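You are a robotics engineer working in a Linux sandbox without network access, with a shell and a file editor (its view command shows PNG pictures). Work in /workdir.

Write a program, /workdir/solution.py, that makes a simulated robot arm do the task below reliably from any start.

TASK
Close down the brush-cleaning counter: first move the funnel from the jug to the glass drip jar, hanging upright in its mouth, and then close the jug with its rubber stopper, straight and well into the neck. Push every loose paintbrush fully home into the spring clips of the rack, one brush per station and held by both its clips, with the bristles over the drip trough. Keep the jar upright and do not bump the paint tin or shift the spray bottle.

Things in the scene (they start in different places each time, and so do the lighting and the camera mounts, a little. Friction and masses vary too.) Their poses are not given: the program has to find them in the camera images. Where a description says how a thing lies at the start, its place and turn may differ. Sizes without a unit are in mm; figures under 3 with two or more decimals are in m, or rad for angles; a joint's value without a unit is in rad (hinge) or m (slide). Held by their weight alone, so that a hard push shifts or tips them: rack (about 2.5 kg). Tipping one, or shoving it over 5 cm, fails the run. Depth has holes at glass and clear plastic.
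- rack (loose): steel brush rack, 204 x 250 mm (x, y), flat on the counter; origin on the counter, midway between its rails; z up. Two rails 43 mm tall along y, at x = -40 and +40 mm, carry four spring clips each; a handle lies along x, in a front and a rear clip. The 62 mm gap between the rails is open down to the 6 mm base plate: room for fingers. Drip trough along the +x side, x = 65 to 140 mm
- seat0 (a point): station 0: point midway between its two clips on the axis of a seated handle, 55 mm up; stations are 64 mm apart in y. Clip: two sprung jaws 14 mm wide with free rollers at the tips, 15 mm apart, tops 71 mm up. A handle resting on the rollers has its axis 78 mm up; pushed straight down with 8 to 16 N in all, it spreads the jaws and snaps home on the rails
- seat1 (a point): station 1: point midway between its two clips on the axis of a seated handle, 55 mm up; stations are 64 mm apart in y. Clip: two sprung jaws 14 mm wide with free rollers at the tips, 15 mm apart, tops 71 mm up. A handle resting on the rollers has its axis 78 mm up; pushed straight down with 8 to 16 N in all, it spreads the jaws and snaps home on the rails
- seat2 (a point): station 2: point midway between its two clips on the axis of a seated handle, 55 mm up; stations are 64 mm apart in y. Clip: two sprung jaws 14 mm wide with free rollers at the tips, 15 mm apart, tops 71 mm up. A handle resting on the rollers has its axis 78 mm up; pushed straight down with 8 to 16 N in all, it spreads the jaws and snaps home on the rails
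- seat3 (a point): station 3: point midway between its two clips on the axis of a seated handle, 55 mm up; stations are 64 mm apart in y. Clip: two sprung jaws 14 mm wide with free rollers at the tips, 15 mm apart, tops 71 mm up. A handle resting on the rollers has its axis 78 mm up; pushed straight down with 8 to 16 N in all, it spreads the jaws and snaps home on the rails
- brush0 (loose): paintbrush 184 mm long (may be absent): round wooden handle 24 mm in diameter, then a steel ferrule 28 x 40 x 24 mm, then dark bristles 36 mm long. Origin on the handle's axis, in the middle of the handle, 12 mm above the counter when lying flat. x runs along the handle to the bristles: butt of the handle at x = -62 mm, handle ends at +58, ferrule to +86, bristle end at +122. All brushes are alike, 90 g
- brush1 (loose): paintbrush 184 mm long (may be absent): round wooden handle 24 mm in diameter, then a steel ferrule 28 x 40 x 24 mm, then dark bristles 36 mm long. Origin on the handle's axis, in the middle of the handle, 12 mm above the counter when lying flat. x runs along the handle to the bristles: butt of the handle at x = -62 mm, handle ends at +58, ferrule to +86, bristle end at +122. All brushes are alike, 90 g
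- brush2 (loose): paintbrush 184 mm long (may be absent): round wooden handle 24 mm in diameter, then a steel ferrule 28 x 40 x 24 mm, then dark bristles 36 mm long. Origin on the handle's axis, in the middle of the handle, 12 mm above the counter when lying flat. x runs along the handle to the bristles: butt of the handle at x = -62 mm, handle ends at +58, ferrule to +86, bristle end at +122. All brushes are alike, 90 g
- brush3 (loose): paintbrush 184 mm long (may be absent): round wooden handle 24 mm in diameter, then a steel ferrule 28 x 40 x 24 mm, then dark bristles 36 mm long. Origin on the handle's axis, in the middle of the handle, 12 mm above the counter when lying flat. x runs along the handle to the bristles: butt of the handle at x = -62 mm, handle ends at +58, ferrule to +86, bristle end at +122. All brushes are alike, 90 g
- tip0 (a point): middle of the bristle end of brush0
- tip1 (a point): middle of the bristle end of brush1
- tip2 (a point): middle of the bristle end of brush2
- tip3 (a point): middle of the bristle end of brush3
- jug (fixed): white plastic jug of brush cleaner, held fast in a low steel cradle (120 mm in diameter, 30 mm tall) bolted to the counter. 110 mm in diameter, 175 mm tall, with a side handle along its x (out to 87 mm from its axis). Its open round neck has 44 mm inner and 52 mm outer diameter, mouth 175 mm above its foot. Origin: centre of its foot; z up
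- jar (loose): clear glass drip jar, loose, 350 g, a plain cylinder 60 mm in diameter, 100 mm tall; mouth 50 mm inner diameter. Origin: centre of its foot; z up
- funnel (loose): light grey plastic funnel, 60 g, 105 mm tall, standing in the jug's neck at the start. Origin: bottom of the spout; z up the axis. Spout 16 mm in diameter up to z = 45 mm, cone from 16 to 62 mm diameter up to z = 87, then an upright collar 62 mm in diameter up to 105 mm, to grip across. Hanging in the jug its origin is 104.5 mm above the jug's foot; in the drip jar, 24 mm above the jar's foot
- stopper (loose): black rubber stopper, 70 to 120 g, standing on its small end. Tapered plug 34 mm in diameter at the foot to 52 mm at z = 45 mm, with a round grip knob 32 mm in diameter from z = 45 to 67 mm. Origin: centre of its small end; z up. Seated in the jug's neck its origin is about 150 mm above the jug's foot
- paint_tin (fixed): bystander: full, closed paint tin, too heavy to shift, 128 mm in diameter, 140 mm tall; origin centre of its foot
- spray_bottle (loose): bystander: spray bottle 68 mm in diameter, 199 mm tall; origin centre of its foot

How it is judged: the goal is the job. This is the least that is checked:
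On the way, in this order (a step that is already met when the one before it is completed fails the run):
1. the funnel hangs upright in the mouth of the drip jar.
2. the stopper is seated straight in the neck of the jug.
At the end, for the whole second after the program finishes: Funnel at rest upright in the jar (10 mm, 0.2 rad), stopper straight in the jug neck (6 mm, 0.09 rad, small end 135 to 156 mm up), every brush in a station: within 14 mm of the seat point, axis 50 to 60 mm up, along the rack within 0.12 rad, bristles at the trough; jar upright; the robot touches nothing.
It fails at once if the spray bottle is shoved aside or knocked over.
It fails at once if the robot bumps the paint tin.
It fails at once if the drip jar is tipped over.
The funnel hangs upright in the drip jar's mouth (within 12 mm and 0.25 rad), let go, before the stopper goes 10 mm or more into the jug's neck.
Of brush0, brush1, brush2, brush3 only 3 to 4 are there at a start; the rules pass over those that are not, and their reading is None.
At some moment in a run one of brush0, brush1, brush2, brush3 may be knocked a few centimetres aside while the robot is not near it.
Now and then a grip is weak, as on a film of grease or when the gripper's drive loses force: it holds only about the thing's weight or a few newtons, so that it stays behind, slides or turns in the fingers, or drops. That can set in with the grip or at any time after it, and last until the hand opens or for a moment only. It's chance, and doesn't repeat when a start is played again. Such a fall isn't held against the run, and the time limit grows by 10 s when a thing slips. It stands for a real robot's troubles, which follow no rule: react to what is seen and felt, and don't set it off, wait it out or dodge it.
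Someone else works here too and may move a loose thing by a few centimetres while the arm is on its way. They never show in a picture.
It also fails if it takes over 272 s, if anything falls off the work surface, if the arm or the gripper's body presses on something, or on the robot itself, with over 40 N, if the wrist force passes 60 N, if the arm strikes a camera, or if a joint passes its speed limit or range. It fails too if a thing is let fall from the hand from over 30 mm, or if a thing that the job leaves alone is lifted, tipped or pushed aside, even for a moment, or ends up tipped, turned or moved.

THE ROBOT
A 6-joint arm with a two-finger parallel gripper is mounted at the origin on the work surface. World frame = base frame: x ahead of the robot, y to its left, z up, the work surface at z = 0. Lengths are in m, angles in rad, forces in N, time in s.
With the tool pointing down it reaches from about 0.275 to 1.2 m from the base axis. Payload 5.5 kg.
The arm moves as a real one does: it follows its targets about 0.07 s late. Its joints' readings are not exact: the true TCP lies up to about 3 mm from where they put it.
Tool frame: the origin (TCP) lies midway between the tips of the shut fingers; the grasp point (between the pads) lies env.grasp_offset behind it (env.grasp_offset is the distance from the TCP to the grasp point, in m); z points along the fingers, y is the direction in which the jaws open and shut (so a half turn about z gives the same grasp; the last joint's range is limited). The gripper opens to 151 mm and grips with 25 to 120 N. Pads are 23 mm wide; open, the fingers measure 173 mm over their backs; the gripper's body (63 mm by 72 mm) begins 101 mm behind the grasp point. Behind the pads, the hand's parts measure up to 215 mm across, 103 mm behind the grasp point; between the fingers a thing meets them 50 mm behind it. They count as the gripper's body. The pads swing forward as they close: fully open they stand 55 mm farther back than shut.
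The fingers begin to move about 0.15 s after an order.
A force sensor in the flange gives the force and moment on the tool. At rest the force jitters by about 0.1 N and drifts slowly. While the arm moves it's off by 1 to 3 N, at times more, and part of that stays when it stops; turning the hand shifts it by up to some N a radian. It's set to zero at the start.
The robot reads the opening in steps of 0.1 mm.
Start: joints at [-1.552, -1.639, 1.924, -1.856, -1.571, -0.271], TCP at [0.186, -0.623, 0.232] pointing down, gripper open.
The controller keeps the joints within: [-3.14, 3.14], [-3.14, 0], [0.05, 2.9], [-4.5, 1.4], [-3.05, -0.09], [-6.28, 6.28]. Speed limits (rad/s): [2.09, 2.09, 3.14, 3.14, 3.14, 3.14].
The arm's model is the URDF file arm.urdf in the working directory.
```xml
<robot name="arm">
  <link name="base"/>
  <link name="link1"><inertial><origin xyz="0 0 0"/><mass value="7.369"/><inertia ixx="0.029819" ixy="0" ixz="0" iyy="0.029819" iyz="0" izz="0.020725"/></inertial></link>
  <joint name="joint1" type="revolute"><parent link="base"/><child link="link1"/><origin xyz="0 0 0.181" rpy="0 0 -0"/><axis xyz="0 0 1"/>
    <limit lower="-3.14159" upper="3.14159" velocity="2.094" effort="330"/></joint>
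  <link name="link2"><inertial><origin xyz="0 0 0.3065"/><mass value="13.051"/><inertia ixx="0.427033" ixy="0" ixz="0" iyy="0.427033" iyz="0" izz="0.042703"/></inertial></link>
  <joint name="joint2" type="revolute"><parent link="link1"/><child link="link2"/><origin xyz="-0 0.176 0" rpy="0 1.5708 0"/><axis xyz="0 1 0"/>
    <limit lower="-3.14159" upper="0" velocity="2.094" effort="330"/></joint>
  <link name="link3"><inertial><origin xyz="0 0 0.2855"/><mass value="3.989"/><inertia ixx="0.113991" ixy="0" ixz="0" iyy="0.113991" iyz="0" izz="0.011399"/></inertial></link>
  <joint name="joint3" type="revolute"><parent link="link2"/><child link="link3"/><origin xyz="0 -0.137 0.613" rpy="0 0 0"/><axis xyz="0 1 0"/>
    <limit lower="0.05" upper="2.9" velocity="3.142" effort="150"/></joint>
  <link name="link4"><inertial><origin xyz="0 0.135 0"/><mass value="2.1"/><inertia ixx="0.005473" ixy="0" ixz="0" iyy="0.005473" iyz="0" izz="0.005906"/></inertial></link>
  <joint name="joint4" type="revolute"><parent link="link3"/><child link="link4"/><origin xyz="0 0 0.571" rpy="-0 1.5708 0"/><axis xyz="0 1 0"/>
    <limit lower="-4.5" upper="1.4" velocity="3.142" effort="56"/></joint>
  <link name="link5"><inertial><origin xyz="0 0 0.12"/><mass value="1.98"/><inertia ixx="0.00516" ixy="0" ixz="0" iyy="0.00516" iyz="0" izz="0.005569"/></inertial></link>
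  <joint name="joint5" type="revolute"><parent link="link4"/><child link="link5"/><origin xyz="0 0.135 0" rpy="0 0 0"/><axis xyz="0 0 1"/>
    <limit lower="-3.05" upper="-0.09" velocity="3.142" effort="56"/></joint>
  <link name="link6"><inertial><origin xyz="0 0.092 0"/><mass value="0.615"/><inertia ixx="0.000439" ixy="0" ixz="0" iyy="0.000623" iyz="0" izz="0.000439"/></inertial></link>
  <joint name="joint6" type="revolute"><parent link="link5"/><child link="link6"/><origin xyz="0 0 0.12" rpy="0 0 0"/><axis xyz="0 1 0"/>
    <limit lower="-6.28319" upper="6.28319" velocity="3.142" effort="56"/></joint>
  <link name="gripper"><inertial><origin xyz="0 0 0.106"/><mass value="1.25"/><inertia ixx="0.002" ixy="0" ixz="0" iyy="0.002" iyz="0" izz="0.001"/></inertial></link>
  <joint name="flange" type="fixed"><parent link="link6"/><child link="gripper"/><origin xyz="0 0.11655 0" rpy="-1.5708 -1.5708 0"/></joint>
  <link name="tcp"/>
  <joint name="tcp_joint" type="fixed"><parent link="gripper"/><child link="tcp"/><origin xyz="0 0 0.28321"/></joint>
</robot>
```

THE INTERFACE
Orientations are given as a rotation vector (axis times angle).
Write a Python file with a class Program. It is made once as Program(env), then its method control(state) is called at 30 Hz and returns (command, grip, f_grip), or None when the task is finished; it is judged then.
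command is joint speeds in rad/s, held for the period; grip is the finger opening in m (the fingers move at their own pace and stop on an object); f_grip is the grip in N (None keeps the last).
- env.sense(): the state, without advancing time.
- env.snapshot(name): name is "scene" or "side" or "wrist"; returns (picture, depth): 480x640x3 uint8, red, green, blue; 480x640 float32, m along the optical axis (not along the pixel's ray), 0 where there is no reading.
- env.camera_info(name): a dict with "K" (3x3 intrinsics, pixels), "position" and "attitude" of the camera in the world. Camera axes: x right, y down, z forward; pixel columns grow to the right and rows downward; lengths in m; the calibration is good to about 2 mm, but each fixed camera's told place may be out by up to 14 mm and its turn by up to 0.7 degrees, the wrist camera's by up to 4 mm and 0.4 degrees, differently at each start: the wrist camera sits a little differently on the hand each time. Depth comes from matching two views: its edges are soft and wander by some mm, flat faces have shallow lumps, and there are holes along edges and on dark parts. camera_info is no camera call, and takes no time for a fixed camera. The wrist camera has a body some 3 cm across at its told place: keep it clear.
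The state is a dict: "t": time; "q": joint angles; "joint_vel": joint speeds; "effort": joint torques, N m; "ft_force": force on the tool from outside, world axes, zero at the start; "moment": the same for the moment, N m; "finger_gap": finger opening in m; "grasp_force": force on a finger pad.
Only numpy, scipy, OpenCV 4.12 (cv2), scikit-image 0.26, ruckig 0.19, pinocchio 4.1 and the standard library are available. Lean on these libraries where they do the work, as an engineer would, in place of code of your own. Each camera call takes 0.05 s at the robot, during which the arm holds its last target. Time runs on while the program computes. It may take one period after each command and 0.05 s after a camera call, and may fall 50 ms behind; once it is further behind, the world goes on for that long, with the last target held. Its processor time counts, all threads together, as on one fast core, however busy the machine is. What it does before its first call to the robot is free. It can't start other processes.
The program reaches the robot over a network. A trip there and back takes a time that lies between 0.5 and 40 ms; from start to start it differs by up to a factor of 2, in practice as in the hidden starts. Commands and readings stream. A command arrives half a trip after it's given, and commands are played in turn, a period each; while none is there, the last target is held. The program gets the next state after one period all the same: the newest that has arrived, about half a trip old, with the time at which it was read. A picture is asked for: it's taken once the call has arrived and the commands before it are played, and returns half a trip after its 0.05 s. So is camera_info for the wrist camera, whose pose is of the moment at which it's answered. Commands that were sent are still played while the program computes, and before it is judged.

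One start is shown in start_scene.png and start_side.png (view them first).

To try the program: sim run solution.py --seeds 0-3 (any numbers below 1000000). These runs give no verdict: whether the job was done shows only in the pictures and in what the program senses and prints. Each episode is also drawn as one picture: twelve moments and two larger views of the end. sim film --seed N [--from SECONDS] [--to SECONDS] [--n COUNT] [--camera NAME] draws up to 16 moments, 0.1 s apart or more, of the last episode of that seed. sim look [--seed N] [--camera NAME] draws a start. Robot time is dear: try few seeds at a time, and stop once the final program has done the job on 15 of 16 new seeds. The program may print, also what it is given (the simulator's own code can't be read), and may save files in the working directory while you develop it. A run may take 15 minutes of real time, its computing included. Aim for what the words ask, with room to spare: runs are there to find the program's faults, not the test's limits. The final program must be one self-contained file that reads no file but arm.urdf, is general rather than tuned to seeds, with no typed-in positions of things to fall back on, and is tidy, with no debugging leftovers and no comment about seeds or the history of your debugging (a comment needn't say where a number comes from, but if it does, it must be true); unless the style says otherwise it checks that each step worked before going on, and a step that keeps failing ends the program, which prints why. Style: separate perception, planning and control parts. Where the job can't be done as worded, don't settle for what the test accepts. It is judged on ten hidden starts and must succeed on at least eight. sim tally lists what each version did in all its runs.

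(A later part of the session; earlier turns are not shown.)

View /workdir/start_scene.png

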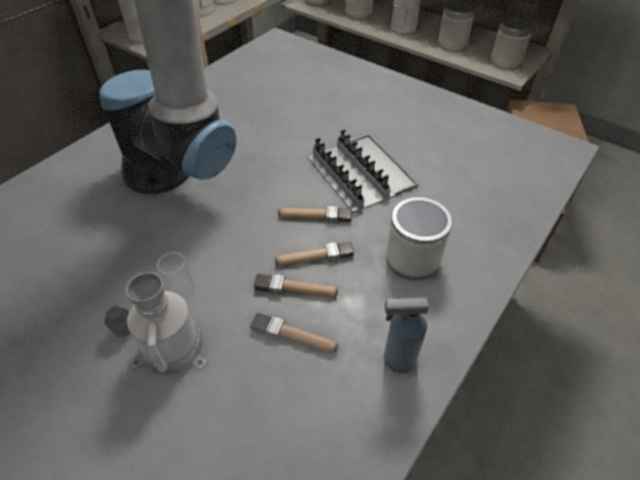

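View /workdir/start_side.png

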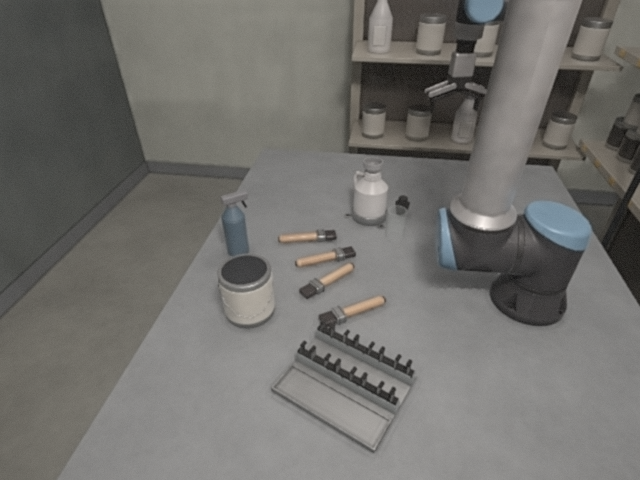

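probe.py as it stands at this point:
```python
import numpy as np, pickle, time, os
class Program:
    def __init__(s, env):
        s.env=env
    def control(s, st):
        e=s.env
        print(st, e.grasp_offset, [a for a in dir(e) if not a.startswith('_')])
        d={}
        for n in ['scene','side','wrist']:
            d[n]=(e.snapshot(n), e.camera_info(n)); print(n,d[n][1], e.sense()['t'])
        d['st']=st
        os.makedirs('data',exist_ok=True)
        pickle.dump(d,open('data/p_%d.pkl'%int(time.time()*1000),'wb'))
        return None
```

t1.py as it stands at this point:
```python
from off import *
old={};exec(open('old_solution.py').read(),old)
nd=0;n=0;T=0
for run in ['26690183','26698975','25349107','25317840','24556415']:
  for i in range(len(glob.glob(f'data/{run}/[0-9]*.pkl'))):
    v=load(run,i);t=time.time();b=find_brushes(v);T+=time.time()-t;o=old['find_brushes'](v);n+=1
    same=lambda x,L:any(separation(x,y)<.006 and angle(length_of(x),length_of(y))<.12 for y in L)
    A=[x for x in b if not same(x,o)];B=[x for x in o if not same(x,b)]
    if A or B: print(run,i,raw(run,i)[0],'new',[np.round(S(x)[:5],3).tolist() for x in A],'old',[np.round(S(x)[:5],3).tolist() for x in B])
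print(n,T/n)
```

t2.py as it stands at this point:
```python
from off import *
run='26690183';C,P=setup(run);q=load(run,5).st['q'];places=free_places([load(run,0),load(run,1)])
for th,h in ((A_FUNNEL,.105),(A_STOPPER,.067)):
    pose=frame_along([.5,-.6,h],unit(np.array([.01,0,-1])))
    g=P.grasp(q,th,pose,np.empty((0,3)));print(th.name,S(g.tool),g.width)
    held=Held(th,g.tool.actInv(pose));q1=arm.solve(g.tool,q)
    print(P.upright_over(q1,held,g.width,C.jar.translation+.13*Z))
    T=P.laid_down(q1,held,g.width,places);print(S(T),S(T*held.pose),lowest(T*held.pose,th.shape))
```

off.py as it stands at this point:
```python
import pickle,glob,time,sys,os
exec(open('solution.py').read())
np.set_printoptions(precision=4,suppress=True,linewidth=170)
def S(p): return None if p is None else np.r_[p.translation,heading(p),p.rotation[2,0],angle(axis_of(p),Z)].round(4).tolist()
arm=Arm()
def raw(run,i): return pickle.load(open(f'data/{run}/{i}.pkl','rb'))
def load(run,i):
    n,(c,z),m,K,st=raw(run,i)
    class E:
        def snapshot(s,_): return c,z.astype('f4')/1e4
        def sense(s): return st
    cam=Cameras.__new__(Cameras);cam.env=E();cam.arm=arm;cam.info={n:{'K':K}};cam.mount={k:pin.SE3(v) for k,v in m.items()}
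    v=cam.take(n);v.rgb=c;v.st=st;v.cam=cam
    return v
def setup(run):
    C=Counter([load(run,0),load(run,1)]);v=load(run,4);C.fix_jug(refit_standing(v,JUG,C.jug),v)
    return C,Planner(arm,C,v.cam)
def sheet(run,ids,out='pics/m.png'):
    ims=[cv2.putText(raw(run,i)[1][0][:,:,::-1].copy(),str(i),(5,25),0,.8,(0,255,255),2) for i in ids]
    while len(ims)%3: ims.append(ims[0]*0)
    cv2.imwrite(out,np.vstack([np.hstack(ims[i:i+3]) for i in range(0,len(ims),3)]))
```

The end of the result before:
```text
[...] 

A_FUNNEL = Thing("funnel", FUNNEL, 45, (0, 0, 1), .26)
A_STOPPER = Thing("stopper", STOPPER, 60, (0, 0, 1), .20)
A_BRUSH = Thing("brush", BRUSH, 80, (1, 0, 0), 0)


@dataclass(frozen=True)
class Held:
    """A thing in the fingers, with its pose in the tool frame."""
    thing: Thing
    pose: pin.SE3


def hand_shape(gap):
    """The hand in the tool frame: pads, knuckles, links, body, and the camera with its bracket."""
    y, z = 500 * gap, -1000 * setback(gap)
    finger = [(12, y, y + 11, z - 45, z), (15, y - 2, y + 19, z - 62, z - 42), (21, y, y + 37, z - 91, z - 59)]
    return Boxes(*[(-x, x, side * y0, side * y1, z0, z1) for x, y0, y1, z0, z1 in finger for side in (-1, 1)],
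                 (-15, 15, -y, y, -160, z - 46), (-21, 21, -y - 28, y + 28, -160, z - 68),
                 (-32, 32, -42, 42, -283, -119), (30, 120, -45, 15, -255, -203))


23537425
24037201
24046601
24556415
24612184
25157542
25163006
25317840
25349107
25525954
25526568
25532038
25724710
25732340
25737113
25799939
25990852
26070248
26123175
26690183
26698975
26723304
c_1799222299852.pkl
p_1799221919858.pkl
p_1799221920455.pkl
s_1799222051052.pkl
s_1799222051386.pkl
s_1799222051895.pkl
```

```bash
cd /workdir && sed -i 's/print(st, e.grasp.*$/pass/; s/; print(n,d\[n\].*$//' probe.py && sim run probe.py --seeds 112 | tail -3; sim run probe.py --seeds 114 | tail -3; ls -t data/p_* | head -2
cat >> off.py <<'E'

def pviews(path):
    d=pickle.load(open(path,'rb'))
    class E:
        def snapshot(s,n): return d[n][0]
        def sense(s): return d['st']
        def camera_info(s,n): return d[n][1]
    vs=Cameras(E(),arm).fixed()
    for v,n in zip(vs,('scene','side')): v.rgb=d[n][0][0]
    return vs
E
cat > t1.py <<'E'
from off import *
ims=[]
for p in sorted(glob.glob('data/p_*'))[-2:]:
    vs=pviews(p); print(p)
    for n,sh in (('jug',JUG),('tin',TIN),('spray',SPRAY)):
        print(n,[S(find_standing(w,sh)) and S(find_standing(w,sh))[:2] for w in (vs,vs[:1],vs[1:])])
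    ims.append(np.hstack([v.rgb[:,:,::-1] for v in vs]))
cv2.imwrite('pics/m.png',np.vstack(ims))
E
python3 t1.py
```

View /workdir/pics/m.png

```text
seed 112: ran (1.5 s)
  peaks (forces smoothed over 0.04 s; joint_speed as a share of its limit): {'wrist_N': 0.04, 'joint_speed': 0.0}
1 run
seed 114: ran (1.5 s)
  peaks (forces smoothed over 0.04 s; joint_speed as a share of its limit): {'wrist_N': 0.04, 'joint_speed': 0.0}
1 run
data/p_1799235147315.pkl
data/p_1799235138957.pkl
data/p_1799235138957.pkl
jug [[0.5273, -0.2796], [0.5476, -0.279], [0.5273, -0.2796]]
tin [[0.7492, 0.1408], [0.7677, 0.1375], [0.7492, 0.1408]]
spray [[0.7704, -0.0762], [0.7704, -0.0762], [0.7529, -0.0804]]
data/p_1799235147315.pkl
jug [[0.4445, -0.3489], [0.4445, -0.3489], [0.4518, -0.3575]]
tin [[0.7504, 0.147], [0.7504, 0.147], [0.7602, 0.1411]]
spray [[0.799, -0.0916], [0.799, -0.0916], [0.8083, -0.1044]]
```

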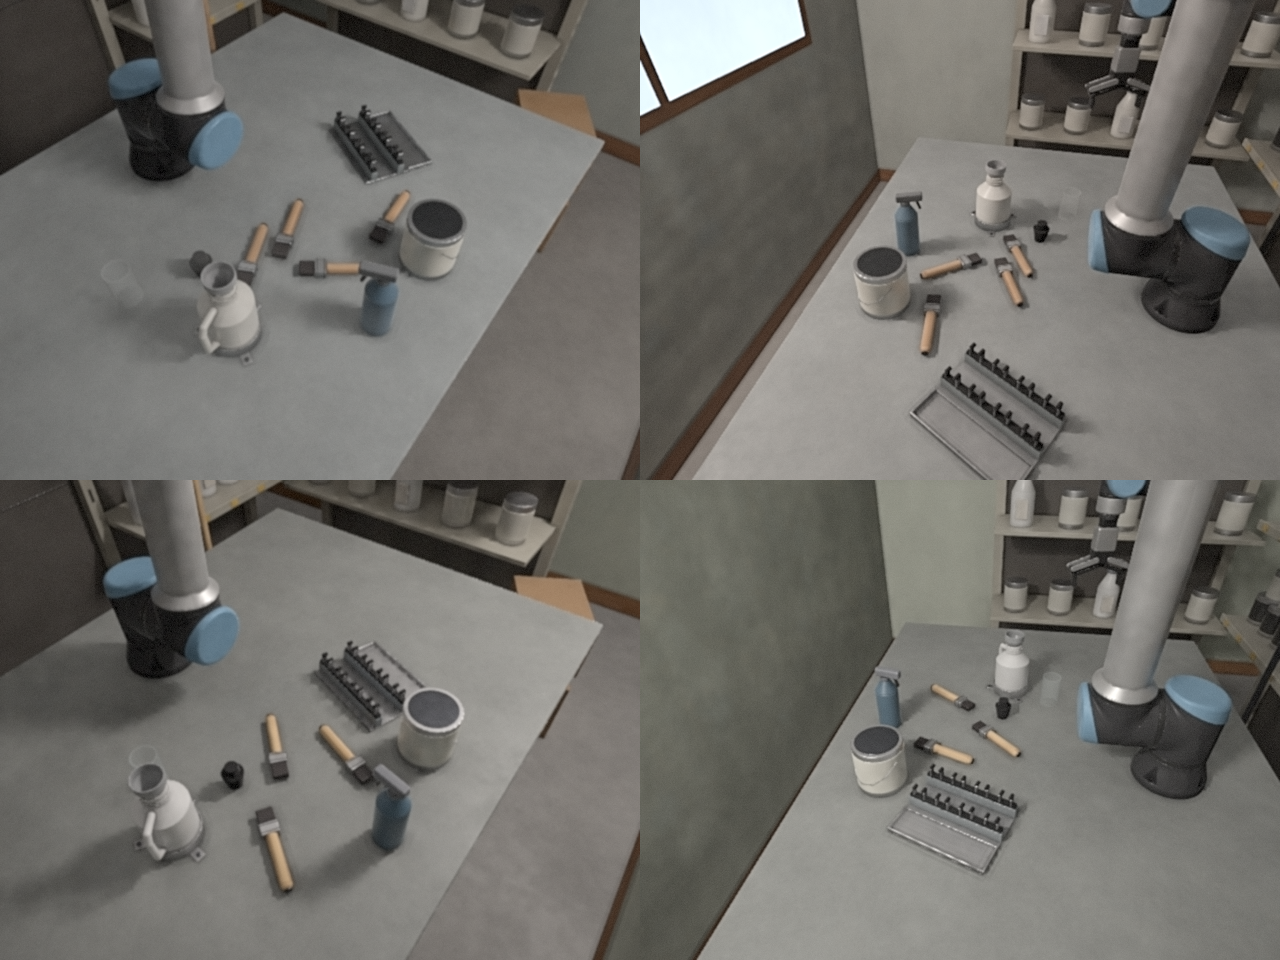

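```bash
cd /workdir && cat > t2.py <<'E'
from off import *
def best(view,shape,around):
    points = view.points[(view.points[:, 2] > .04) & (view.points[:, 2] < .25)]
    points = points[thin(points, .008)]
    places = points[points[:, 2] > .12] * [1, 1, 0]
    places = places[radial(places, around.translation) < .07]
    b=-999
    for place in places[thin(places, .008)]:
        near = points[radial(points, place) < shape.radius + .02] - place
        b=max(b,2*(shape.distance(near)<.006).sum()-len(near))
    return int(b)
runs='24612184 24556415 25157542 25349107 25163006 25317840 25532038 25525954 25526568 25737113 25799939 25724710 25732340 25990852 26070248 26123175 26690183 26698975 26723304'.split()
sets=[(p,pviews(p)) for p in sorted(glob.glob('data/p_*'))]+[(r,[load(r,0),load(r,1)]) for r in runs]
if __name__=='__main__':
  for n,vs in sets:
    P=[find_standing(vs,s) for s in (JUG,TIN,SPRAY)]
    print(n[-12:],[[[best(v,s,p) for v in vs] for p in P] for s in (JUG,TIN,SPRAY)])
E
python3 t2.py; ls -lt pics runs 2>/dev/null | head -30; ls; cat ends.py
```

```text
21919858.pkl [[[211, 170], [-22, -35], [-86, -36]], [[-77, -14], [442, 522], [-91, -56]], [[-72, 26], [42, 41], [244, 92]]]
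21920455.pkl [[[194, 111], [-7, 17], [-70, -35]], [[-109, -9], [435, 513], [-73, -56]], [[-95, 7], [25, 45], [195, 15]]]
35138957.pkl [[[96, 113], [-67, -20], [23, -21]], [[-15, 5], [556, 569], [-105, -47]], [[-53, 57], [40, 53], [219, 132]]]
35147315.pkl [[[137, 81], [68, 50], [-67, -12]], [[-39, 9], [567, 550], [-54, -34]], [[-108, -19], [50, 38], [253, 74]]]
24612184 [[[281, 179], [43, 86], [-44, -72]], [[-23, -33], [427, 516], [-35, -68]], [[-77, -6], [17, 20], [200, 84]]]
24556415 [[[308, 206], [-8, 80], [-46, -32]], [[4, -72], [624, 552], [-63, -64]], [[-83, -4], [45, 33], [232, 152]]]
25157542 [[[164, -68], [-25, -33], [-76, -33]], [[-47, -60], [509, 544], [-62, -70]], [[-84, 5], [44, 25], [219, 70]]]
25349107 [[[179, 46], [66, 40], [-47, -4]], [[-36, -14], [558, 539], [-85, -34]], [[-90, -2], [18, 34], [213, 34]]]
25163006 [[[269, 137], [19, 104], [-24, -24]], [[-54, -11], [544, 532], [-66, -8]], [[-82, -23], [17, 33], [213, 179]]]
25317840 [[[183, 29], [-7, 90], [-15, -26]], [[-72, 64], [569, 413], [-14, -6]], [[-67, 3], [20, 35], [183, 157]]]
25532038 [[[242, 120], [17, 34], [-83, -49]], [[-91, -57], [613, 594], [-84, -23]], [[-92, 54], [38, 27], [214, 227]]]
25525954 [[[249, 231], [90, 13], [-73, 17]], [[-36, -3], [536, 533], [-93, -51]], [[-90, 6], [34, 19], [234, 63]]]
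25526568 [[[250, 217], [-77, 86], [-101, -60]], [[-57, -9], [410, 483], [-19, 18]], [[-77, 40], [47, 34], [212, 49]]]
25737113 [[[249, 196], [90, -14], [-73, -29]], [[-36, 94], [536, 522], [-93, -56]], [[-90, 30], [34, 48], [234, 113]]]
25799939 [[[250, 280], [-77, 113], [-101, -63]], [[-57, 7], [410, 527], [-19, -3]], [[-77, -16], [47, 34], [212, 18]]]
25724710 [[[171, 207], [-32, 32], [-72, -50]], [[-9, 15], [443, 549], [-170, -4]], [[-54, 7], [13, 35], [149, 63]]]
25732340 [[[242, 120], [17, 34], [-83, -49]], [[-91, -57], [613, 594], [-84, -23]], [[-92, 54], [38, 27], [214, 227]]]
25990852 [[[251, 187], [39, 133], [-50, -32]], [[-40, 23], [536, 535], [-72, -50]], [[-93, 3], [35, 61], [265, 42]]]
26070248 [[[-204, 58], [-8, 12], [-12, -28]], [[-70, -17], [524, 500], [-38, -20]], [[-81, -29], [33, 40], [194, 14]]]
26123175 [[[201, 273], [23, -1], [-42, -89]], [[-24, 63], [600, 570], [-34, 3]], [[-76, -2], [24, 41], [211, 184]]]
26690183 [[[251, 187], [39, 133], [-50, -32]], [[-40, 23], [536, 535], [-72, -50]], [[-93, 3], [35, 61], [265, 42]]]
26698975 [[[-8, 59], [-8, 59], [-12, -58]], [[524, 487], [524, 487], [-38, -9]], [[33, 56], [33, 56], [194, 144]]]
26723304 [[[201, 273], [23, -1], [-42, -89]], [[-24, 63], [600, 570], [-34, 3]], [[-76, -2], [24, 41], [211, 184]]]
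pics:
total 87516
-rw-r--r-- 1 agent agent 1808577 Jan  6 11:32 m.png
-rw-r--r-- 1 agent agent 1666754 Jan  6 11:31 film_45_115.png
-rw-r--r-- 1 agent agent 1710268 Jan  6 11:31 film_45_114.png
-rw-r--r-- 1 agent agent 1658941 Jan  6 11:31 film_45_113.png
-rw-r--r-- 1 agent agent 1692928 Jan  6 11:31 film_45_112.png
-rw-r--r-- 1 agent agent 1316373 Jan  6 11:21 fB.png
-rw-r--r-- 1 agent agent 1475330 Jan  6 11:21 fA.png
-rw-r--r-- 1 agent agent 1316373 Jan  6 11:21 part_4_111.png
-rw-r--r-- 1 agent agent 1475330 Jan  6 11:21 part_3_109.png
-rw-r--r-- 1 agent agent 4156977 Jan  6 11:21 mA.png
-rw-r--r-- 1 agent agent 1701395 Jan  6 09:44 film_41_111.png
-rw-r--r-- 1 agent agent 1684939 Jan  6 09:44 film_41_110.png
-rw-r--r-- 1 agent agent 1727790 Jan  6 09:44 film_41_109.png
-rw-r--r-- 1 agent agent 1679815 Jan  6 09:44 film_41_108.png
-rw-r--r-- 1 agent agent 1666874 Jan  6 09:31 film_37_107.png
-rw-r--r-- 1 agent agent 1714690 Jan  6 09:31 film_37_106.png
-rw-r--r-- 1 agent agent 1668678 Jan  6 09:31 film_37_105.png
-rw-r--r-- 1 agent agent 1679384 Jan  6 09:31 film_37_104.png
-rw-r--r-- 1 agent agent 1640410 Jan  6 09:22 film_33_103.png
-rw-r--r-- 1 agent agent 1654969 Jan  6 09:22 film_33_102.png
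-rw-r--r-- 1 agent agent 1685074 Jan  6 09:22 film_33_101.png
-rw-r--r-- 1 agent agent 1729418 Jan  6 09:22 film_33_100.png
-rw-r--r-- 1 agent agent 1664673 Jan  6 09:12 film_29_26.png
-rw-r--r-- 1 agent agent 1659879 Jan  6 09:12 film_29_25.png
-rw-r--r-- 1 agent agent 1720863 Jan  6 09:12 film_29_24.png
-rw-r--r-- 1 agent agent 1687664 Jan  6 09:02 film_26_26.png
-rw-r--r-- 1 agent agent 1633946 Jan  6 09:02 film_26_25.png
-rw-r--r-- 1 agent agent 1702071 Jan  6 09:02 film_26_24.png
an0.py
an1.py
an2.py
an3.py
an4.py
arm.urdf
build.sh
d2.py
data
dev.py
ed.py
ends.py
inj1.py
inj2.py
inj3.py
off.py
old_solution.py
pics
probe.py
probe2.py
probe3.py
solution.py
src
start_scene.png
start_side.png
t1.py
t2.py
t3.py
t_perc.py
tr.py
import cv2,numpy as np,sys,glob,os
rows=[]
for s in sys.argv[1:]:
    f=max(glob.glob(f'pics/film_*_{s}.png'),key=os.path.getmtime);im=cv2.imread(f)
    up=lambda x:cv2.resize(x,(600,450),interpolation=cv2.INTER_CUBIC)
    rows.append(cv2.putText(np.hstack([up(im[:225,:300]),up(im[450:675,900:]),im[675:,600:]]),s,(10,440),0,1,(0,255,255),2))
cv2.imwrite('pics/m.png',np.vstack(rows))
```

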